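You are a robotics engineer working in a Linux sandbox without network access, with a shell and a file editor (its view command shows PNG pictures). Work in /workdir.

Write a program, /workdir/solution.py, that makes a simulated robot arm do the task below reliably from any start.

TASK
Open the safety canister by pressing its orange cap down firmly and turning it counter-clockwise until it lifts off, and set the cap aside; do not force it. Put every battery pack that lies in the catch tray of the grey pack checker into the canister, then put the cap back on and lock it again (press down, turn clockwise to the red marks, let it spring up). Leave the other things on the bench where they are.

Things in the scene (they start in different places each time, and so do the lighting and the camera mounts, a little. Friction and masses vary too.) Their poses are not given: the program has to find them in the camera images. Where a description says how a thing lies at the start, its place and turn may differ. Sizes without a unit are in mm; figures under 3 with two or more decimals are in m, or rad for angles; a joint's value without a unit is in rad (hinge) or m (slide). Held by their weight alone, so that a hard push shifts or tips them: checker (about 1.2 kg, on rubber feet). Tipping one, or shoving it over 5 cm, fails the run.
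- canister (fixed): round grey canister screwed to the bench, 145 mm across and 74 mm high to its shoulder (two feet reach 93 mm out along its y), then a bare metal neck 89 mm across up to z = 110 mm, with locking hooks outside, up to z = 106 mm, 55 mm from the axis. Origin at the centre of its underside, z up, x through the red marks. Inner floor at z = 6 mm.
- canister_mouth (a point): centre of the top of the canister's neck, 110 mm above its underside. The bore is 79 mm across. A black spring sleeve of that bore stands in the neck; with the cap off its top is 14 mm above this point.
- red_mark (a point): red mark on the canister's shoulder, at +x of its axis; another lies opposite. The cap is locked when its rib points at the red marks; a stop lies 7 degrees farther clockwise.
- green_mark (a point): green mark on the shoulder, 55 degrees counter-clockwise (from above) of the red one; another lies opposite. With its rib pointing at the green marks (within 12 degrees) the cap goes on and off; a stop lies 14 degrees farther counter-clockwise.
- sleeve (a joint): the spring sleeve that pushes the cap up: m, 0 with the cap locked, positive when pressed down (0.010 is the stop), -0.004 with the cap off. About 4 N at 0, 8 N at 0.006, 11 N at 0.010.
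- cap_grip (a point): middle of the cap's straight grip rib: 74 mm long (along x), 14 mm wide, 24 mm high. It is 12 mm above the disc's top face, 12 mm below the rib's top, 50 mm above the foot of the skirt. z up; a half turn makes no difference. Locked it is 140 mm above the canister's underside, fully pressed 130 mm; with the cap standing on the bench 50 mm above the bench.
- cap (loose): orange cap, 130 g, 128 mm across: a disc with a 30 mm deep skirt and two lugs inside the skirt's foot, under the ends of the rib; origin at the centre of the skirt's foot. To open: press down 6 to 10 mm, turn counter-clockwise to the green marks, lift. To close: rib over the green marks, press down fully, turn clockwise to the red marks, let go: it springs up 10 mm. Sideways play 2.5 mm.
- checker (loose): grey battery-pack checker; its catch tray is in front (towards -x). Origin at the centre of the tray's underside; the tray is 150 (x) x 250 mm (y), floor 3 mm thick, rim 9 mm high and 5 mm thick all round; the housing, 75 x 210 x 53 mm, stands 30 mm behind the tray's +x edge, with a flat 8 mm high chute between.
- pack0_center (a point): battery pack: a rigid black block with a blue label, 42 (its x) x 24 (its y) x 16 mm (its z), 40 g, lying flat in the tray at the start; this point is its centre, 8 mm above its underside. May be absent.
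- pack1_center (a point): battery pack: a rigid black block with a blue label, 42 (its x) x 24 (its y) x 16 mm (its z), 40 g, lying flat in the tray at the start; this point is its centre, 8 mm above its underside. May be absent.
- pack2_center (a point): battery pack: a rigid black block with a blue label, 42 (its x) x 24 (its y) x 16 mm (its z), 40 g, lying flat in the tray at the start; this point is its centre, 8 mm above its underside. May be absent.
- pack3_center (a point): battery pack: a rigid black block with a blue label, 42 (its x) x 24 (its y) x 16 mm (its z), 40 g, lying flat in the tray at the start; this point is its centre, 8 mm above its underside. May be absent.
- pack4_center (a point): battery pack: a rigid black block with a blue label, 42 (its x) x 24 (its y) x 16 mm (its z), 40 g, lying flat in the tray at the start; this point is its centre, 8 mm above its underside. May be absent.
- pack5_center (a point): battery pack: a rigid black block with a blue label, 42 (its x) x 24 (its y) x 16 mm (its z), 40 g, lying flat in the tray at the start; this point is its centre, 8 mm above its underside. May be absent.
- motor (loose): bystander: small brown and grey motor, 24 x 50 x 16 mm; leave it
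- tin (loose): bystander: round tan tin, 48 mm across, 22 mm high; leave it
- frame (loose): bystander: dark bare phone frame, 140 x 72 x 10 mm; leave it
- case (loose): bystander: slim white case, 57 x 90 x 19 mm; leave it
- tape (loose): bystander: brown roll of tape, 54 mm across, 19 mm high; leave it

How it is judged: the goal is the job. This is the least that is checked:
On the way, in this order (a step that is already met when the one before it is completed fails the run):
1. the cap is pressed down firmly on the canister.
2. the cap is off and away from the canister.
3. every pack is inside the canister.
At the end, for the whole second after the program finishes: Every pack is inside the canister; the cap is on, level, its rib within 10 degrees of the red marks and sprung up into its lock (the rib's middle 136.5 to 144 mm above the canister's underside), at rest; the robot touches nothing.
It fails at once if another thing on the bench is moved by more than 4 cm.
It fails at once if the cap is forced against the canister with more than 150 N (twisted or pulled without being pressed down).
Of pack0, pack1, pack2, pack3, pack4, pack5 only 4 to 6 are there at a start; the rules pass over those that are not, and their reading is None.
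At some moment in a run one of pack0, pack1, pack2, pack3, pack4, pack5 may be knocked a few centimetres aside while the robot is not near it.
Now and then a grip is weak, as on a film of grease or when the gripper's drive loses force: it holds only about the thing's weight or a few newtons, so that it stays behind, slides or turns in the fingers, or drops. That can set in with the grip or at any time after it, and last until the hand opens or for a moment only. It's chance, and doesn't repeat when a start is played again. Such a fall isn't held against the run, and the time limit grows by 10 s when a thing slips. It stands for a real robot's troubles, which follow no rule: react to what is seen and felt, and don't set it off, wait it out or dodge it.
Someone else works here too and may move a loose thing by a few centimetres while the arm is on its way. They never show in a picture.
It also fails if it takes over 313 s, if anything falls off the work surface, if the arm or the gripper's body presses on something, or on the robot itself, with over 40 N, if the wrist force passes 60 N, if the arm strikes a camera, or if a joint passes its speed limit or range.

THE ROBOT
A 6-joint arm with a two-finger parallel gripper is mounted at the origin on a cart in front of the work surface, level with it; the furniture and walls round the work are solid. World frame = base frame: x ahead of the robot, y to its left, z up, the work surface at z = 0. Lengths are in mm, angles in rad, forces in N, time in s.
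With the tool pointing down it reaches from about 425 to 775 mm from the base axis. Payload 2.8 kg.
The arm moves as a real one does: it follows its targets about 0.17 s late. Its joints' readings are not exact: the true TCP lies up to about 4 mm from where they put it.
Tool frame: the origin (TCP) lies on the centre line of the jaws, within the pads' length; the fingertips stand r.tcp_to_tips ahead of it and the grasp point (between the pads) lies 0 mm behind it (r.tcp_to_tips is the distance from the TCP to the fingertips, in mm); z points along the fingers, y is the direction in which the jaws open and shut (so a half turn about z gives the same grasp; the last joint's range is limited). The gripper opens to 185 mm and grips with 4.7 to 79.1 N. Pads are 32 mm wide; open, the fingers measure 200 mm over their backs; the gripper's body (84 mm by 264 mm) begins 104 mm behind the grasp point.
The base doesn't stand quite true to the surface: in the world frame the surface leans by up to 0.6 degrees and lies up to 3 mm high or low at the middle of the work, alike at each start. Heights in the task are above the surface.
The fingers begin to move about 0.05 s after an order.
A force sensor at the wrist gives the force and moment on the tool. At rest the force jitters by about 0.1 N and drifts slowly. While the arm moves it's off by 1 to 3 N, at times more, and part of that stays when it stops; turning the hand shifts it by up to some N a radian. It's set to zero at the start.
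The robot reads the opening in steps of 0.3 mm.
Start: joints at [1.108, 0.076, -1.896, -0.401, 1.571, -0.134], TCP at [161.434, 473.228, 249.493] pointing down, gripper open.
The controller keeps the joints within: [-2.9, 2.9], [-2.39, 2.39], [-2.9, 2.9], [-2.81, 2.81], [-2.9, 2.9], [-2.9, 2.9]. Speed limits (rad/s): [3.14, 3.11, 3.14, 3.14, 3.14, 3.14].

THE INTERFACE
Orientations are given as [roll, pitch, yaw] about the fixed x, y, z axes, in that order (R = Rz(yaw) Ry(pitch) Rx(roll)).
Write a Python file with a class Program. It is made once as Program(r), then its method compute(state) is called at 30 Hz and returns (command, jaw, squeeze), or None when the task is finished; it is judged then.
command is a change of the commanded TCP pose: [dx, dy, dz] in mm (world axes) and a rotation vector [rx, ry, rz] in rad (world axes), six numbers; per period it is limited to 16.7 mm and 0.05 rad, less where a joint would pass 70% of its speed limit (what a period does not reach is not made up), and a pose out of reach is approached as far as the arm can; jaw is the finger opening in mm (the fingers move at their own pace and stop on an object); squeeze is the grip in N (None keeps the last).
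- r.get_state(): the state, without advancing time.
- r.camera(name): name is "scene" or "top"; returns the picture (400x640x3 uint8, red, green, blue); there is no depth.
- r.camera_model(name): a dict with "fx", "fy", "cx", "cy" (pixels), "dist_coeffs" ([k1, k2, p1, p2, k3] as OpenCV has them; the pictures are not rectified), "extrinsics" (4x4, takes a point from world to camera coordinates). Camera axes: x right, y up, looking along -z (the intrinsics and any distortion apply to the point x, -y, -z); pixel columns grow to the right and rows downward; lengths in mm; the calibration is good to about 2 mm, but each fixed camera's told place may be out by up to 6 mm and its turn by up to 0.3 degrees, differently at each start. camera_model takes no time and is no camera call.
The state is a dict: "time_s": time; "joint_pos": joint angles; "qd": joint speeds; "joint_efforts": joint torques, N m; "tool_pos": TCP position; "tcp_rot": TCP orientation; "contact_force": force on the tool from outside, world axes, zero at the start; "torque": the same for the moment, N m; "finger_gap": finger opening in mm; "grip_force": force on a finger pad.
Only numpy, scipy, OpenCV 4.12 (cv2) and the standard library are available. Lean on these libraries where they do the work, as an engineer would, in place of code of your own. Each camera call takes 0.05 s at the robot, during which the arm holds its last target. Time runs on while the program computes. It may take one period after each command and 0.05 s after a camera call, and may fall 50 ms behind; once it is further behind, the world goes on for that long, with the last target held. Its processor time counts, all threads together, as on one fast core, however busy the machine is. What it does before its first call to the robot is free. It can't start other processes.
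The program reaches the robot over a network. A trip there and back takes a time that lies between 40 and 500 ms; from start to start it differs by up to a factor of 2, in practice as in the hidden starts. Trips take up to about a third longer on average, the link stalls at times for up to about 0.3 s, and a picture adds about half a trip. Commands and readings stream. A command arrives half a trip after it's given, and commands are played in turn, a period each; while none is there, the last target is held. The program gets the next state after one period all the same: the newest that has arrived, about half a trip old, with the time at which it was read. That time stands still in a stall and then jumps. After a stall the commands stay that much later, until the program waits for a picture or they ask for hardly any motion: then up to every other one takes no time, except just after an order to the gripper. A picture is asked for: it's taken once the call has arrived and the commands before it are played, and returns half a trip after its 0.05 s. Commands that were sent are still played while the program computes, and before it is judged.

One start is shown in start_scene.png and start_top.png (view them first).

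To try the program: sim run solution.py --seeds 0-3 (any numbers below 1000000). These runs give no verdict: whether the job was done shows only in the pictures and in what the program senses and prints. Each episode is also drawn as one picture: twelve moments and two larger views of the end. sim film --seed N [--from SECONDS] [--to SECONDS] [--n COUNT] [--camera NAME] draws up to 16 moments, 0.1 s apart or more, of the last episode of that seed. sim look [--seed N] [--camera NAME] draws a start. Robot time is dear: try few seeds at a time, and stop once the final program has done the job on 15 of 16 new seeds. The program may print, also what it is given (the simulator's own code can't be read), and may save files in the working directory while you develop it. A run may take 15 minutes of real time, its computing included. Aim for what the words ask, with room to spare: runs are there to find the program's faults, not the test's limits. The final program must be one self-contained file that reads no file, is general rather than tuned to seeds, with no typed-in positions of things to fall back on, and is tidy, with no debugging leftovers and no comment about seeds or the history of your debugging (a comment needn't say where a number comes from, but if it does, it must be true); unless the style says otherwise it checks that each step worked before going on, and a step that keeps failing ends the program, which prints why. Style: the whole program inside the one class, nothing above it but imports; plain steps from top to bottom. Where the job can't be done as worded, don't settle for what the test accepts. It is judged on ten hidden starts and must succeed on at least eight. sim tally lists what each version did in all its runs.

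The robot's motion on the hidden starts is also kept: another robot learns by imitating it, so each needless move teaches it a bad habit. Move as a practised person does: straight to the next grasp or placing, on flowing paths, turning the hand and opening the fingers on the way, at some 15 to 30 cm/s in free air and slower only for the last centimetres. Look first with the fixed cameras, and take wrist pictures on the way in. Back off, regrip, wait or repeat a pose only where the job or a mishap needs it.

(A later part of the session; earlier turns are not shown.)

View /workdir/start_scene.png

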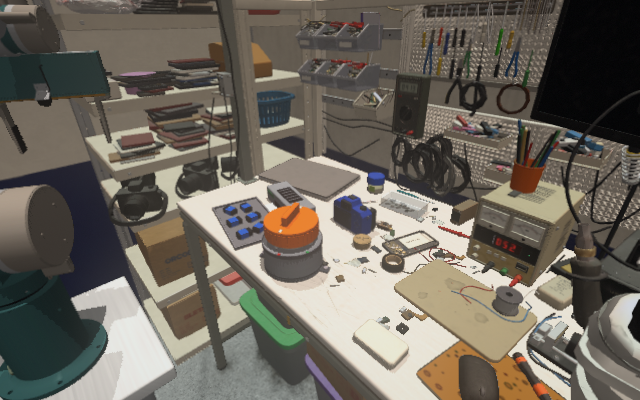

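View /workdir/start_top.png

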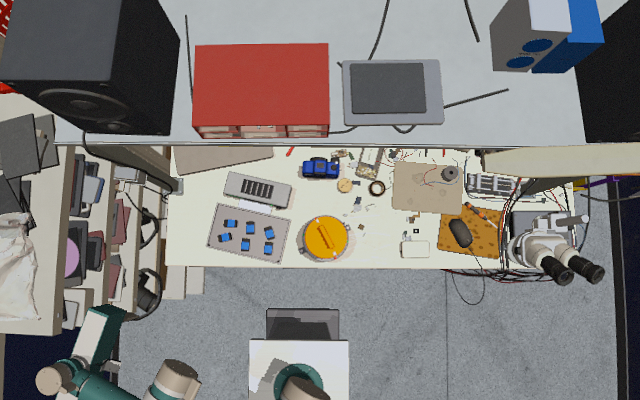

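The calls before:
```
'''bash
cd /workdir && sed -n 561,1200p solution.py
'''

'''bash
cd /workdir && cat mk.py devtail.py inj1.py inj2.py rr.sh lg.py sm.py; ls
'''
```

```text
            if self.pose[2] > floor + top + (margin if pack["fresh"] else -4):
                raise  # any lower, the fingers may well be astride the pack
        yield from self.close_on([16.0, 24.0] if grasp["span"] < 30 else [42.0], 12.0)
        if self.held != grasp["span"]:
            pack["shape"] = self.FLAT if self.held == 24 else self.ON_SIDE
        self.packs = [p for p in self.packs if p is not pack]

    def put_pack(self, pack, grasp):
        """Carries the pack into the canister and lets go just above the pile."""
        span, height, yaw = self.held, pack["shape"][2], grasp["yaw"]
        hang = self.tips + grasp["tips"] - pack["ground"]  # of its underside below the TCP
        xy = self.canister + np.clip(grasp["slide"], -7, 7) * (span < 30) * self.axes(yaw)[0]
        pile = self.pile + height
        if span == 16 and self.inside and pile + 16 * (self.total - self.inside - 1) > self.PILE_LIMIT:
            yaw = self.nearest_yaw(self.pile_yaw, self.canister)  # too tall: let it tip off beside the pile
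            xy, pile = self.canister + 14.5 * self.axes(yaw)[1], self.pile
        lowest = self.SLEEVE_TOP + 9 - self.HAND_REACH
        release = np.r_[xy, self.level + max(self.pile + 3 + hang, lowest), yaw, 0, 0]
        legs = self.route(release, clear=self.level + self.SLEEVE_TOP + hang + 36, rounding=32)
        if grasp["wall"]:
            legs.insert(0, (self.moved(z=self.level + grasp["wall"] + hang), 80, 0))
        legs[-1:] = [(release + [0, 0, 14, 0, 0, 0], 170 if span < 30 else 80, 0), (release, 50, 0)]
        try:
            yield from self.carry(legs, self.pose, limit=12)
            yield from self.arrive(2.5)
        except self.Mishap as what:
            here = self.state["tool_pos"]
            underside = here[2] - hang - self.level
            if np.linalg.norm(here[:2] - xy) > 10 or underside > self.SLEEVE_TOP - 20:
                raise
            print(f"At {self.state['time_s']:.1f} s, inside the canister: {what}.")
            if not isinstance(what, self.Slip):
                pile = max(pile, underside + height)
        self.held, self.jaw = None, span + (7 if span == 24 else 4.5)
        self.pile, self.pile_yaw = pile, yaw
        yield from self.wait(0.1)

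    def update_packs(self, picture):
        """Brings the list of packs up to date wherever the hand does not hide the bench."""
        labels = self.label_centres(picture)
        packs = [p for p in self.packs if self.hand_hides("top", self.pose, p["label"][None], 27)[0]]
        for i in np.flatnonzero(~self.hand_hides("top", self.pose, labels, 24)):
            known = [p for p in self.packs if np.linalg.norm(p["label"] - labels[i]) < 2]
            pack = known[0] if known else self.stray_pack(picture, labels[i], np.delete(labels, i, 0))
            if pack and all(np.linalg.norm(pack["xy"] - p["xy"]) > 10 for p in packs):
                packs.append(pack)
        for pack in packs:
            pack["fresh"] = False
        self.packs = packs

    def stray_pack(self, picture, label, others):
        """The pack, on whatever it lies, that goes with a label in a new place; None if there is none."""
        eye = self.eye("top")

        def at(z):
            return label + (eye[:2] - label) * (z - 18) / (eye[2] - 18)

        if np.linalg.norm(at(self.SLEEVE_TOP) - self.canister) < 42:  # seen through the mouth
            return None
        if np.linalg.norm(at(90) - self.canister) < 73:
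            ground = 74.0
        elif self.housing_distance(at(69)) < 0:
            ground = 53.0
        elif np.linalg.norm(at(54) - self.cap[:2]) < 62:
            ground = self.DISC_TOP
        else:
            ground = 3.0 if self.in_tray(label) else 0.0
        pack = self.fit_pack(picture, at(ground + 15), others, ground, [self.FLAT, self.ON_SIDE, self.ON_END])
        return dict(pack, label=label.copy()) if pack["misfit"] < 80 else None

    def look_for_packs(self):
        """Moves the hand out of the way and finds the tray and every pack outside the canister anew."""
        centre, yaw = self.tray
        tray = centre + np.array([[60, 110], [60, -110], [-60, 110], [-60, -110], [0, 0]]) @ self.axes(yaw)
        ring = np.array([self.axes(angle)[0] for angle in np.arange(8) * np.pi / 4])
        wanted = np.vstack([tray, self.state["tool_pos"][:2] + 45 * ring])
        unseen = np.vstack([tray, self.canister + 90 * ring, self.canister + 160 * ring])
        unseen = unseen[unseen[:, 0] > 400]
        for _ in range(3):
            yield from self.clear_view(wanted, ("top",))
            picture = self.r.camera("top")
            if not self.hand_hides("top", self.pose, tray, 10).any():
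                self.tray = self.find_tray(picture, centre)
            self.update_packs(picture)
            wanted = unseen = unseen[self.hand_hides("top", self.pose, unseen, 24)]
            if len(self.packs) >= self.total - self.inside or len(unseen) == 0:
                break
        for pack in self.packs:
            pack["fresh"] = True

    # ------------------------------------------------------------------ room for the hand

    def nearest_yaw(self, heading, xy, then=0.0):
        """The hand's yaw for a heading, least turned but with the last joint in range, also after a further turn."""
        bearing = np.arctan2(xy[1], xy[0])
        yaws = bearing + self.half_turn(heading - bearing) + np.array([0, np.pi, -np.pi])
        usable = [y for y in yaws if max(abs(y - bearing), abs(y + then - bearing)) < 2.55]
        return min(usable, key=lambda y: abs(y - self.pose[3]))

    def hand_room(self, xy, yaw):
        """Distance between the gripper's body, over one point or many, and the keep-out zone."""
        rack = self.RACK_Y - xy[..., 1] - np.abs(self.axes(yaw)[:, 1]) @ self.HAND_HALF
        post = self.box_distance(xy[..., None, :] - self.POST_OUTLINE, 0, yaw, self.HAND_HALF).min(-1)
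        return np.minimum(rack, post)

    def hand_room_on_way(self, start, xy, yaw):
        """The least such distance on the straight, turning way from a pose."""
        if max(start[1], xy[1]) < 170:
            return 50.0
        return min(self.hand_room(start[:2] + u * (xy - start[:2]), start[3] + u * (yaw - start[3]))
                   for u in (0.3, 0.55, 0.75, 0.9, 1.0))

    def hand_hides(self, name, pose, points, margin):
        """Which points on the bench the gripper or the forearm would hide from a camera."""
        eye = self.eye(name)

        def at(height):
            return points + (eye[:2] - points) * min((pose[2] + height) / eye[2], 1)

        hidden = np.linalg.norm(at(0) - pose[:2], axis=1) < 30 + margin
        for height in (self.HAND_REACH, 160, self.HAND_PLATE[2]):
            hidden |= self.box_distance(at(height), pose[:2], pose[3], self.HAND_HALF) < margin
        forearm = [np.linalg.norm(pose[:2]) / 2, 0]
        for height in (260, 360):
            hidden |= self.box_distance(at(height), pose[:2] / 2, np.arctan2(pose[1], pose[0]), forearm) < 45 + margin
        return hidden

    def clear_view(self, points, cameras):
        """Moves the hand, by the shortest way, to where it does not hide the points from the cameras."""
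        height = self.on_disc(self.SLEEVE_TOP + 12)
        poses = [np.r_[450 * self.axes(bearing)[0], height, yaw, 0, 0]
                 for bearing in np.radians(np.arange(-36, 50, 3))
                 for yaw in (self.pose[3], self.nearest_yaw(np.pi / 2, self.axes(bearing)[0]))
                 if abs(yaw - bearing) < 2.55]

        def cost(pose):
            hidden = sum(self.hand_hides(name, pose, points, 35).sum() * (1000 if name == "top" else 150) for name in cameras)
            cramped = 1000 * max(20 - self.hand_room_on_way(self.pose, pose[:2], pose[3]), 0)
            return hidden + cramped + np.linalg.norm(pose[:2] - self.pose[:2]) + 60 * abs(pose[3] - self.pose[3])

        yield from self.travel(self.route(min(poses, key=cost), clear=height))
        yield from self.settle()

    # ------------------------------------------------------------------ motion

    @staticmethod
    def attitude(pose):
        return Rotation.from_rotvec([pose[4], pose[5], 0]) * Rotation.from_euler("z", pose[3])

    def moved(self, xy=None, z=None, yaw=None):
        """The commanded pose with some of its parts replaced."""
        pose = self.pose.copy()
        for part, value in ((slice(0, 2), xy), (2, z), (3, yaw)):
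            if value is not None:
                pose[part] = value
        return pose

    def force(self):
        return self.state["contact_force"] - self.force_zero

    def route(self, goal, clear=None, rounding=35):
        """Legs (pose, speed, rounding of the corner) that go up, across and down to the goal.

        Without a height to cross at, the empty fingers clear the canister and the cap where they are in the way.
        """
        goal, here = np.array(goal, float), self.pose
        if np.linalg.norm(goal[:2] - here[:2]) < 6:
            return [(goal, self.FAST, 0)]
        line = np.linspace(here[:2], goal[:2], 25)
        if clear is None:
            tops = [30.0]
            if np.linalg.norm(line - self.canister, axis=1).min() < 110:
                tops.append(self.SLEEVE_TOP)
            if np.linalg.norm(line - self.cap[:2], axis=1).min() < 110:
                tops.append(self.cap[2] + 62)
            clear = self.level + self.tips + max(tops) + 35
        start, end = here.copy(), goal.copy()
        start[2], end[2] = max(clear, here[2]), max(clear, goal[2])

        def corner(pose):
            return rounding if np.linalg.norm(pose[:2] - self.canister) < 200 else 70

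        legs = []
        if start[2] > here[2] + 1:
            in_bore = np.linalg.norm(here[:2] - self.canister) < 30
            legs.append((start, 190 if in_bore else self.FAST, corner(here)))
        if np.linalg.norm(line, axis=1).min() < 410:  # swing round the base
            middle = (start + end) / 2
            middle[:2] *= 480 / np.linalg.norm(middle[:2])
            legs.append((middle, self.FAST, 200))
        if end[2] > goal[2] + 1:
            legs.append((end, self.FAST, corner(goal)))
        return legs + [(goal, self.FAST, 0)]

    def trajectory(self, legs, end):
        """One pose a period along the legs, with rounded corners and limited acceleration, ending at a speed."""
        weights = np.array([1, 1, 1, self.TURN_ARM, self.TURN_ARM, self.TURN_ARM])
        corners = [self.pose * weights] + [leg[0] * weights for leg in legs]
        points, speeds = [corners[0]], [self.speed]
        u = np.linspace(0, 1, 25)[:, None]
        for i, (_, speed, rounding) in enumerate(legs, 1):
            corner, curve = corners[i], corners[i][None]
            if rounding and i < len(legs):
                back, ahead = points[-1] - corner, corners[i + 1] - corner
                entry = corner + back * min(rounding / (np.linalg.norm(back) + 1e-6), 1)
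                leave = corner + ahead * min(rounding / (np.linalg.norm(ahead) + 1e-6), 0.6 if legs[i][2] else 1)
                curve = (1 - u) ** 2 * entry + 2 * u * (1 - u) * corner + u ** 2 * leave
            straight = np.linspace(points[-1], curve[0], 3 + int(np.linalg.norm(curve[0] - points[-1]) / 2))
            for point in np.vstack([straight, curve]):
                if np.linalg.norm(point - points[-1]) > 0.05:
                    points.append(point)
                    speeds.append(speed)
        if len(points) < 3:
            return [legs[-1][0]]

        points, speeds = np.array(points), np.array(speeds, float)
        chords = np.diff(points, axis=0)
        lengths = np.linalg.norm(chords, axis=1)
        bend = np.linalg.norm(np.diff(chords / lengths[:, None], axis=0), axis=1) / (lengths[1:] + lengths[:-1]) * 2
        speeds[1:-1] = np.minimum(speeds[1:-1], np.sqrt(1.5 * self.ACCEL / (bend + 1e-9)))
        speeds[-1] = end
        for i in range(len(lengths)):
            speeds[i + 1] = min(speeds[i + 1], np.sqrt(speeds[i] ** 2 + 2 * self.ACCEL * lengths[i]))
        for i in reversed(range(len(lengths))):
            speeds[i] = min(speeds[i], np.sqrt(speeds[i + 1] ** 2 + 2 * self.ACCEL * lengths[i]))
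        times = np.r_[0, np.cumsum(2 * lengths / (speeds[1:] + speeds[:-1]))]
        ticks = np.linspace(0, times[-1], int(np.ceil(times[-1] / self.PERIOD)) + 1)[1:]
        return np.column_stack([np.interp(ticks, times, column) for column in points.T]) / weights

    def travel(self, legs, end=0.0, limit=25.0, jaw=None, regrip_below=None):
        """Follows the legs, watching force and grip. The opening jaw is taken once clear of the starting place."""
        start, poses = self.pose.copy(), self.trajectory(legs, end)
        self.speed = 0.0
        for i, pose in enumerate(poses):
            descent = self.pose[2] - pose[2]
            yield from self.watch(limit, rising=descent < -0.01)
            for _ in range(20 if limit < 15 and 0 < descent < 2 else 0):  # feeling the way: let the arm keep up
                if self.state["tool_pos"][2] - pose[2] < 7 + 8 * descent:
                    break
                yield self.pose
                yield from self.watch(limit)
            if regrip_below is not None and self.state["tool_pos"][2] > regrip_below:
                regrip_below = None
            if regrip_below is not None and self.state["grip_force"] < 0.55 * self.squeeze:
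                raise self.WeakGrip("the grip is weak")
            if jaw is not None and (np.linalg.norm(pose[:2] - start[:2]) > 40 or i > 0.7 * len(poses)):
                self.jaw = jaw
            yield pose
        self.speed = end

    def carry(self, legs, regrip, **options):
        """Travels with a thing just gripped; if the grip gives way at once, takes it again at the regrip pose."""
        width, squeeze = self.held, self.squeeze
        for _ in range(self.TRIES):
            try:
                yield from self.travel(legs, regrip_below=None if regrip is None else regrip[2] + 5, **options)
                return
            except self.WeakGrip as what:
                yield from self.let_go(what)
                self.jaw = width + 12
                yield from self.travel([(regrip, 70, 0)], limit=20)
                yield from self.close_on([width], squeeze)
                legs = [leg for i, leg in enumerate(legs) if i or leg[0][2] > regrip[2]]
        raise self.Mishap("the grip stays weak")

    def watch(self, limit, rising=False):
        """Raises a Mishap if the held thing is gone or, after easing off, if the hand has met something."""
        if self.held and self.state["finger_gap"] < self.held - 5:
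            raise self.Slip("the load slipped out of the fingers")
        force = self.force()
        if rising and force[2] > 5:  # already on the way out of the contact
            return
        if abs(force[2]) > limit or np.linalg.norm(force) > limit + 10:
            away = 1.5 * force / np.linalg.norm(force)
            back = np.clip(self.state["tool_pos"] + away - self.pose[:3], -28, 28)
< truncated lines 276-390 >
...Rough centre of the cap: the largest orange patch."""
        mask = self.orange(self.plan_view(name, picture, foot + 0.6 * self.DISC_TOP))
        score = ndimage.uniform_filter(ndimage.uniform_filter(mask.astype(np.float32), 30), 30)
        if near is not None:
            score *= np.linalg.norm(self.MAP - near[:2], axis=-1) < 90
        return np.r_[self.MAP[np.unravel_index(score.argmax(), score.shape)], foot]

    def fit_cap(self, pictures, guess, unknowns=2):
        """Fits the cap's outline to the orange edges in the pictures.

        Returns the cap's pose, of which the first few numbers are fitted and the rest is as guessed,
        and the share of the outline that lies on an edge.
        """
        a = np.linspace(0, 2 * np.pi, 90, endpoint=False)
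        ring = self.CAP_RADIUS * np.c_[np.cos(a), np.sin(a), 0 * a]
        rims = np.vstack([ring, ring + [0, 0, self.DISC_TOP]])
        warmth = {name: p[..., 0].astype(np.float32) - p[..., 2] for name, p in pictures.items()}
        cap = np.r_[guess, 0, 0][:5].astype(float)

        def pixels(name, points, c):
            return self.project(name, Rotation.from_rotvec([c[3], c[4], 0]).apply(points) + c[:3])

        def errors(values):
            c = np.r_[values, cap[unknowns:]]
            return np.concatenate([((pixels(name, p, c) - e) * n).sum(1) for name, p, e, n in edges])

        for reach in (12, 8, 5, 3, 2.5):
            edges, total = [], 0
            steps = np.arange(-reach, reach + 0.1, 0.25)
            for name in pictures:
                uv = pixels(name, rims, cap)
                hull = cv2.convexHull(uv.astype(np.float32), returnPoints=False)[:, 0]
                uv = uv[hull]
                normal = (np.roll(uv, -1, 0) - np.roll(uv, 1, 0))[:, ::-1] * [1, -1]
                normal *= np.sign(((uv - uv.mean(0)) * normal).sum(1, keepdims=True))
                normal /= np.linalg.norm(normal, axis=1, keepdims=True)
                rays = (uv[:, None] + steps[:, None] * normal[:, None]).astype(np.float32)
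                v = cv2.remap(warmth[name], rays, None, cv2.INTER_LINEAR)
                inside, outside = v[:, :3].mean(1, keepdims=True), v[:, -3:].mean(1, keepdims=True)
                good = ((inside - outside > 55) & (outside < 70))[:, 0]
                filled = np.clip((v - outside) / np.maximum(np.minimum(inside - outside, 250 if reach < 4 else 80), 1), 0, 1)
                edge = uv + (steps[0] + 0.25 * (filled.sum(1, keepdims=True) - 0.5)) * normal
                edges.append((name, rims[hull][good], edge[good], normal[good]))
                total += len(hull)
            if sum(len(e[1]) for e in edges) < 15:
                return cap, 0.0
            edges = [e for e in edges if len(e[1])]
            fit = optimize.least_squares(errors, cap[:unknowns], loss="cauchy", f_scale=reach / 6,
                                         x_scale=[1, 1, 1, 0.02, 0.02][:unknowns], xtol=1e-4, ftol=1e-3)
            cap[:unknowns] = fit.x
        return cap, np.sum(np.abs(fit.fun) < 0.7) / total

    def rib_heading(self, name, picture, cap):
        """Heading of the rib, from the white marks on the disc beyond its ends, and their contrast."""
        a = np.radians(np.arange(0, 180, 0.5))
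        radii = np.r_[np.arange(48, 57, 2.0), -np.arange(48, 57, 2.0)]
        points = np.dstack([np.outer(np.cos(a), radii), np.outer(np.sin(a), radii), np.full((360, 10), self.DISC_TOP)])
        rgb = self.sample(name, picture, points @ Rotation.from_rotvec([cap[3], cap[4], 0]).as_matrix().T + cap[:3])
        pale = ndimage.gaussian_filter1d((rgb[..., 2] / (rgb[..., 0] + 1)).clip(0, 1).mean(1), 4, mode="wrap")
        return a[pale.argmax()], pale.max() - np.median(pale)

    def red_heading(self, picture, centre, rib):
        """Heading of the red marks, which lie near the ends of the locked cap's rib; the green ones help."""
        a = rib + np.radians(np.arange(-12, 12.1, 0.5))
        radii = np.r_[np.arange(66, 73, 2.0), -np.arange(66, 73, 2.0)]

        def shoulder(angles):
            flat = np.dstack([np.outer(np.cos(angles), radii), np.outer(np.sin(angles), radii)]) + centre[:2]
            return np.moveaxis(self.sample("top", picture, np.dstack([flat, np.full(flat.shape[:2], 74.0)])), -1, 0)

        r, g, b = shoulder(a)
        score = (r - 2 * g + b).clip(0).mean(1)
        r, g, b = shoulder(a + self.UNLOCK_TURN)
        score += (g - np.maximum(r, b)).clip(0).mean(1)
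        return a[ndimage.gaussian_filter1d(score, 3).argmax()]

    # ---- the hand

    def hand_offset(self, picture, state):
        """Where the top camera sees the gripper's white top, relative to where the joints put it."""
        half_width, half_length, height = self.HAND_PLATE
        turn = Rotation.from_euler("xyz", state["tcp_rot"]).as_matrix()
        along = np.r_[-np.arange(60, 108, 1.5), np.arange(60, 108, 1.5)]
        steps = np.arange(-16, 22, 0.5)

        def edge(axis, side, stations, half):
            points = np.zeros((len(stations), len(steps), 3))
            points[..., axis] = side * (half + steps)
            points[..., 1 - axis] = stations[:, None]
            points[..., 2] = -height
            v = self.sample("top", picture[..., 0], points @ turn.T + state["tool_pos"])
            white = v[:, :1]
            dark = v < 0.85 * white
            first = dark.argmax(1)
            found = []
            for row, i in zip(v[dark.any(1)], first[dark.any(1)]):
                part = row[max(i - 8, 0):i + 8]
                low = part.argmin()
                if low > 0 and part[0] > 110 and part[0] - part[low] > 25:
                    found.append(steps[max(i - 8, 0)] + 0.5 * (np.sum((part[:low] - part[low]) / (part[0] - part[low])) - 0.5))
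            if len(found) < 10:
                return np.nan
            found = np.array(found)
            return side * found[np.abs(found - np.median(found)) < 2].mean()

        sides = [edge(0, s, along, half_width) for s in (1, -1)]
        across = np.mean(sides) + np.arange(-16, 16.1, 1.0)
        ends = [edge(1, s, across, half_length) for s in (1, -1)] if np.isfinite(across[0]) else [np.nan] * 2
        self.dbg = sides, ends
        if not (abs(sides[0] - sides[1]) < 5 and abs(ends[0] - ends[1]) < 8):
            return None
        return (turn @ [np.mean(sides), np.mean(ends), 0])[:2]

    # ---- the tray, the packs and the free bench

    def find_outline(self, view, half, allowed, yaws):
        """Centre and heading of the rectangle of the given half size whose outline shows best."""
        grey = np.log(view.mean(-1) + 10)
        gx, gy = ndimage.sobel(grey, 0), ndimage.sobel(grey, 1)
        ends = np.linspace(-0.9, 0.9, 15)
        cells = np.argwhere(allowed)

        def best(cells, yaws, blur):
            result = (-1.0, None, None)
            for yaw in yaws:
                score = 0
                for normal, tangent, reach, length in zip(self.axes(yaw), self.axes(yaw)[::-1], half, half[::-1]):
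                    contrast = np.abs(gx * normal[0] + gy * normal[1]) - np.abs(gx * tangent[0] + gy * tangent[1])
                    contrast = cv2.GaussianBlur(contrast.clip(0, 0.35).astype(np.float32), (0, 0), blur)
                    for side in (1, -1):
                        line = (side * reach * normal + np.outer(ends * length, tangent)) / self.CELL
                        at = (cells[:, None] + line)[..., ::-1].astype(np.float32)
                        score = score + np.sqrt(cv2.remap(contrast, at, None, cv2.INTER_LINEAR).mean(1))
                if score.max() > result[0]:
                    result = (score.max(), cells[score.argmax()], yaw)
            return result

        _, cell, yaw = best(cells[(cells % 2 == 0).all(1)], yaws, 1.5)
        fine = cell + np.mgrid[-2:2.1:0.5, -2:2.1:0.5].reshape(2, -1).T
        contrast, cell, yaw = best(fine, yaw + np.radians(np.arange(-3, 3.1, 1)), 0.8)
        return self.MAP[0, 0] + cell * self.CELL, yaw, contrast

    def blue_scenery(self, picture):
        """Where on the map there are blue things too bulky to be packs, with a margin."""
        view = self.plan_view("top", picture, 18)
        bluish = view[..., 2] - view[..., 0] > 0.3 * view[..., 2] + 5
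        _, parts, stats, _ = cv2.connectedComponentsWithStats(bluish.astype(np.uint8))
        return ndimage.binary_dilation(bluish & (stats[parts, cv2.CC_STAT_AREA] * self.CELL ** 2 > 2500), iterations=12)

    def label_centres(self, picture):
        """Centres of the labels in the top picture; a patch the size of several labels is split up."""
        mask = self.blue(self.plan_view("top", picture, 18)) & ~self.scenery
        count, parts = cv2.connectedComponents(mask.astype(np.uint8), connectivity=4)
        centres = []
        for part in range(1, count):
            cells = self.MAP[parts == part].astype(np.float32)
            area = len(cells) * self.CELL ** 2
            if area > 940:
                rule = (cv2.TERM_CRITERIA_MAX_ITER, 20, 0)
                centres += list(cv2.kmeans(cells, max(round(area / 640), 2), None, rule, 3, cv2.KMEANS_PP_CENTERS)[2])
            elif area > (200 if not self.calibrated else 50):  # a pack on end shows only a sliver
                centres.append(cells.mean(0))
        return np.array(centres, float).reshape(-1, 2)

    def find_tray(self, picture, near):
        """Centre and heading of the tray."""
        allowed = np.linalg.norm(self.MAP - near, axis=-1) < 100
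        return self.find_outline(self.plan_view("top", picture, 7), np.array([74.0, 124.0]), allowed,
                                 np.radians(np.arange(-40, 41, 4)))[:2]

    def fit_pack(self, picture, label, others, ground, shapes):
        """Fits a block, in the best of the shapes, to the dark patch round a label in the top picture."""
        offsets = np.mgrid[-34:34.1:2, -34:34.1:2].transpose(1, 2, 0)
        points = label + offsets
        rgb = self.sample("top", picture, np.dstack([points, np.full(points.shape[:2], ground + 8.0)]))
        red = rgb[..., 0]
        own = np.linalg.norm(offsets, axis=-1)
        weight = own < 34
        for other in others:
            weight &= own < np.linalg.norm(points - other, axis=-1)
        black = np.median(red[own < 9])
        floor = np.percentile(red[own > 24], 70)
        dark = np.clip((black + 0.6 * (floor - black) - red) / max(0.4 * (floor - black), 8), 0, 1)[weight]
        blue = np.clip(((rgb[..., 2] - red) / np.median((rgb[..., 2] - red)[own < 9]).clip(40) - 0.2) / 0.6, 0, 1)[weight]
        points = points[weight]
        eye = self.eye("top")
        lean = (label - eye[:2]) / (eye[2] - ground)  # sideways creep of the picture per mm of height

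        def errors(p, shape):
            half = np.array(shape[:2]) / 2 + np.abs(self.axes(p[2]) @ lean) * shape[2] / 2 - 0.4
            body = np.clip(0.5 - self.box_distance(points, p[:2], p[2], half) / 3, 0, 1) - dark
            along = self.axes(p[2])[0]
            band = p[:2] + along * np.clip((label - p[:2]) @ along, -4, 4)
            band = np.clip(0.5 - self.box_distance(points, band, p[2], [12, half[1] - 0.5]) / 3, 0, 1)
            return np.r_[np.where(body < 0, 0.5 * body, body), band * (shape[2] < 40) - blue]  # shadows are dark too

        middle = (dark @ points) / max(dark.sum(), 1)
        fits = []
        for shape in shapes:
            start = min(([*middle, yaw] for yaw in np.radians(np.arange(0, 180, 15))),
                        key=lambda p: np.sum(errors(np.array(p), shape) ** 2))
            fits.append((optimize.least_squares(errors, start, args=(shape,), x_scale=[1, 1, 0.05], ftol=1e-3), shape))
        fit, shape = min(fits, key=lambda f: f[0].cost + 0.2 * f[1][2])  # lying flat is the likeliest
        self.dbg = [round(f[0].cost) for f in fits], label
        return {"xy": fit.x[:2] - lean * (shape[2] / 2 - 8), "yaw": fit.x[2], "shape": shape,
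                "ground": ground, "misfit": fit.cost, "fresh": False}

    def label_slip(self, picture, pack):
        """How far (pixels) the scene camera sees a pack's label from where it should be; None if it is hidden."""
        zoom, size, search = 4, 22, 6
        middle = self.project("scene", [*pack["xy"], pack["ground"] + 8]) + self.label_bias
        corner = np.round(middle).astype(int) - size
        drawing = np.zeros((2 * size * zoom, 2 * size * zoom), np.uint8)

        def draw(outline, low, high, value):
            solid = np.vstack([np.c_[outline, np.full(len(outline), z)] for z in (low, high)])
            uv = (self.project("scene", solid) + self.label_bias - corner + 0.5) * zoom - 0.5
            cv2.fillConvexPoly(drawing, cv2.convexHull(np.round(uv).astype(np.int32)), value)

        signs = np.array([[1, 1], [1, -1], [-1, -1], [-1, 1]])
        ring = np.array([self.axes(a)[0] for a in np.arange(0, 6.28, 0.26)])
        eye = self.eye("scene")[:2]
        for p in sorted(self.packs, key=lambda p: -np.linalg.norm(p["xy"] - eye)):
            (length, width, height), axes = p["shape"], self.axes(p["yaw"])
            band = np.clip((p["label"] - p["xy"]) @ axes[0], -3, 3)
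            near = np.sign((eye - p["xy"]) @ axes[0])
            for low, high, value in ((-near * length / 2, band - near * 12, 0),
                                     (band - near * 12, band + near * 12, 255 if p is pack else 128),
                                     (band + near * 12, near * length / 2, 0)):
                outline = p["xy"] + ([(low + high) / 2, 0] + signs * [(high - low) / 2, width / 2 - 0.5]) @ axes
                draw(outline, p["ground"], p["ground"] + height, value)
        whole = np.sum(drawing == 255)
        draw(self.canister + 75 * ring, 0, 76, 0)
        draw(self.canister + 52 * ring, 76, self.SLEEVE_TOP, 0)
        draw(self.cap[:2] + 65 * ring, self.cap[2], self.cap[2] + self.DISC_TOP, 0)
        draw(self.cap[:2] + signs * [38, 8] @ self.axes(self.rib), self.cap[2], self.cap[2] + 62, 0)
        if whole == 0 or np.sum(drawing == 255) < 0.7 * whole:
            return None
        expected = cv2.resize((drawing > 0).astype(np.float32), None, fx=1 / zoom, fy=1 / zoom, interpolation=cv2.INTER_AREA)
        rgb = cv2.getRectSubPix(picture, (2 * size, 2 * size), tuple(corner + size - 0.5)).astype(np.float32)
        seen = np.clip(((rgb[..., 2] - rgb[..., 0]) / (rgb[..., 2] + 15) - 0.15) / 0.3, 0, 1)
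        inner = slice(size - 9, size + 9)
        cost = cv2.matchTemplate(seen[size - 9 - search:size + 9 + search, size - 9 - search:size + 9 + search],
                                 expected[inner, inner], cv2.TM_SQDIFF)
        cost = cv2.resize(cost, None, fx=zoom, fy=zoom, interpolation=cv2.INTER_CUBIC)
        least, _, where, _ = cv2.minMaxLoc(cost)
        if least > 0.6 * np.sum(expected[inner, inner] ** 2):
            return np.full(2, float(search))
        return (np.array(where) + 0.5) / zoom - 0.5 - search

    def free_spot(self, picture):
```

```text
from u import *
import sys
K=[float(d['top_m']['extrinsics'][0,3]) for d in load()]
open('dev.py','w').write(open('solution.py').read()+open('devtail.py').read()+'KEYS=%r\n'%K+(open(sys.argv[1]).read() if len(sys.argv)>1 else ''))


import pickle, os, glob, time
np.set_printoptions(precision=2, suppress=True, linewidth=220)
Base = Program
class Cam:
    def __init__(s, r, o): s.r = r; s.o = o; s.tcp_to_tips = r.tcp_to_tips
    def camera_model(s, n): return s.r.camera_model(n)
    def get_state(s): return s.r.get_state()
    def camera(s, n):
        p = s.r.camera(n); s.o.out(('pic', n, p, s.r.get_state(), s.o.where())); return p
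class Program(Base):
    def __init__(s, r):
        m = r.camera_model('top')['extrinsics'][0, 3]
        k = [i for i, f in enumerate(sorted(glob.glob('/workdir/data/s*.pkl'))) if abs(KEYS[i] - m) < 1e-6] if len(KEYS) else []
        s.name = '/workdir/log/r%s.pkl' % (k[0] if k else 'x%d' % len(glob.glob('/workdir/log/rx*')))
        s.f = open(s.name, 'wb'); s.last = None; s.dbg = None; s.lastdbg = None; s.fired = {}
        Base.__init__(s, Cam(r, s)); s.out(('models', s.models)); print(s.name)
    def out(s, x): pickle.dump(x, s.f); s.f.flush()
    def where(s):
        import sys
        n = []; g = s.steps
        if g.gi_running:
            f = sys._getframe(2)
            while f and f.f_code.co_name != 'job': n.insert(0, f.f_code.co_name); f = f.f_back
            return '/'.join(n)
        while g is not None: n.append(g.gi_code.co_name); g = g.gi_yieldfrom
        return '/'.join(n[2:])
    def compute(s, st):
        c = Base.compute(s, st); w = s.where() if c else 'end'
        if c and INJECT: c = INJECT(s, w, st, c)
        s.out(('tick', w, s.pose.copy(), s.jaw, s.squeeze, st, s.force_zero))
        if s.dbg is not s.lastdbg:
            s.lastdbg = s.dbg; s.out(('dbg', st['time_s'], w, repr(s.dbg)[:600] if st['time_s'] > 0.1 else ''))
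        if not c: s.out(('dbg', st['time_s'], 'end', repr((s.canister, s.level, s.shift, s.cap_bias, s.tray))))
        return c
INJECT = None
def INJECT(s, w, st, c):
    f = s.fired; p = s.pose; d = np.linalg.norm(p[:2] - s.canister)
    def drop(key, cond):
        if key not in f and cond: f[key] = 9; print('inject', key, st['time_s'], p[:3])
    drop('far', w.startswith('put_pack') and s.inside == 0 and s.held and p[2] > 150 and d < 170)
    drop('near', w.startswith('put_pack') and s.inside == 1 and s.held and p[2] > 150 and d < 45)
    drop('edge', w.startswith('put_pack') and s.inside == 2 and s.held and p[2] > 140 and d < 15)
    if 'shift' not in f and w.startswith('put_pack/wait') and s.inside == 1: f['shift'] = 0; f['arm'] = -1
    if f.get('arm') == -1 and w.startswith('put_pack') is False and s.inside == 2:
        f['arm'] = 0
    if 'cap' not in f and w.startswith('put_pack') and s.inside == s.total - 1:
        f['cap'] = 0; s.cap[:2] += [18, -22]; s.rib += 0.3; print('inject cap belief')
    for k in ('far', 'near', 'edge'):
        if f.get(k, 0) > 0:
            f[k] -= 1
            if f[k] > 5: return c[0], 32, c[2]
    return c
def INJECT(s, w, st, c):
    f = s.fired; p = s.pose; d = np.linalg.norm(st['tool_pos'][:2] - s.canister)
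    def drop(key, cond):
        if key not in f and cond: f[key] = 9; print('inject', key, st['time_s'], st['tool_pos'])
    drop('a', w.startswith('set_cap_aside') and s.held and d > DA)
    drop('b', w.startswith('line_up_cap') and s.held and d < DB)
    for k in 'ab':
        if f.get(k, 0) > 0:
            f[k] -= 1
            if f[k] > 4: return c[0], 22, c[2]
    return c
_pick = Base.choose_grasp
def choose(s):
    if s.inside == 1 and 'mv' not in s.fired:
        s.fired['mv'] = 0; p, g = _pick(s); p['xy'] += [14, 18]; p['label'] += [14, 18]; g['xy'] = g['xy'] + [14, 18]; print('inject pack belief'); return p, g
    return _pick(s)
Base.choose_grasp = choose
DA, DB = 95, 40
for s in "$@"; do sim run dev.py --seeds $s | grep -v "^1 run\|printed" | sed 's/(forces smoothed.*limit)//'; done
from u import *
import sys
np.set_printoptions(precision=1,suppress=True,linewidth=220)
def rd(n):
    f=open('log/r%s.pkl'%n,'rb');L=[]
    try:
        while 1:L.append(pickle.load(f))
    except EOFError: return L
if __name__=='__main__':
  L=rd(sys.argv[1])
  if len(sys.argv)>2:
    a,b=map(float,sys.argv[2:4]);k=int(sys.argv[4]) if len(sys.argv)>4 else 1
    for x in [x for x in L if x[0]=='tick' and a<=x[5]['time_s']<=b][::k]:
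        st=x[5];print('%.2f'%st['time_s'],x[1][-24:],x[2][:3],'%.0f'%np.degrees(x[2][3]),st['tool_pos']-x[2][:3],st['contact_force']-x[6],'%.2f %.1f %.0f'%(st['torque'][2],st['finger_gap'],st['grip_force']))
  else:
    cur=None;seg=[]
    def fl():
        if seg:
            F=np.array([x[5]['contact_force']-x[6] for x in seg]);print('%.1f'%seg[0][5]['time_s'],cur,'%.1fs'%(len(seg)/30),seg[-1][2][:3],'%.0f'%np.degrees(seg[-1][2][3]),'F',abs(F).max(0),'gap %.1f'%seg[-1][5]['finger_gap'])
    for x in L:
        if x[0]=='tick':
            w=x[1].split('/')[0]
            if w!=cur: fl();cur=w;seg=[]
            seg.append(x)
        if x[0]=='dbg' and x[3]: print('   dbg',x[2],' '.join(x[3].replace('array','').replace('np.float64','').split()))
from lg import *
import re
for n in sys.argv[1:]:
    L=rd(n);F={};print('==',n)
    for x in L:
        if x[0]=='tick':
            w=x[1].split('/')[0];f=np.linalg.norm(x[5]['contact_force']-x[6]) if w not in('pick_pack','put_pack') else abs(x[5]['contact_force']-x[6])[2]
            if f>F.get(w,(0,))[0]:F[w]=(f,x[5]['time_s'])
        if x[0]=='dbg' and x[3] and not re.match('pick_pack|reach_seated_cap/tr',x[2]) and 'top' not in x[3]: print('   ',x[2][:14],' '.join(x[3].replace('array','').replace('np.float64','').split())[:200])
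    print('   ',' '.join('%s %.0f@%.0f'%(k,*v) for k,v in F.items()))
bore.py
capfit.py
data
dev.py
devtail.py
e1.py
e2.py
inj1.py
inj2.py
job.txt
js.py
lean.py
lg.py
log
mk.py
off.py
old1.py
pics
pics.py
probe.py
rr.sh
s.png
sm.py
solution.py
start_scene.png
start_top.png
t.png
tri.py
u.py
v.py
```

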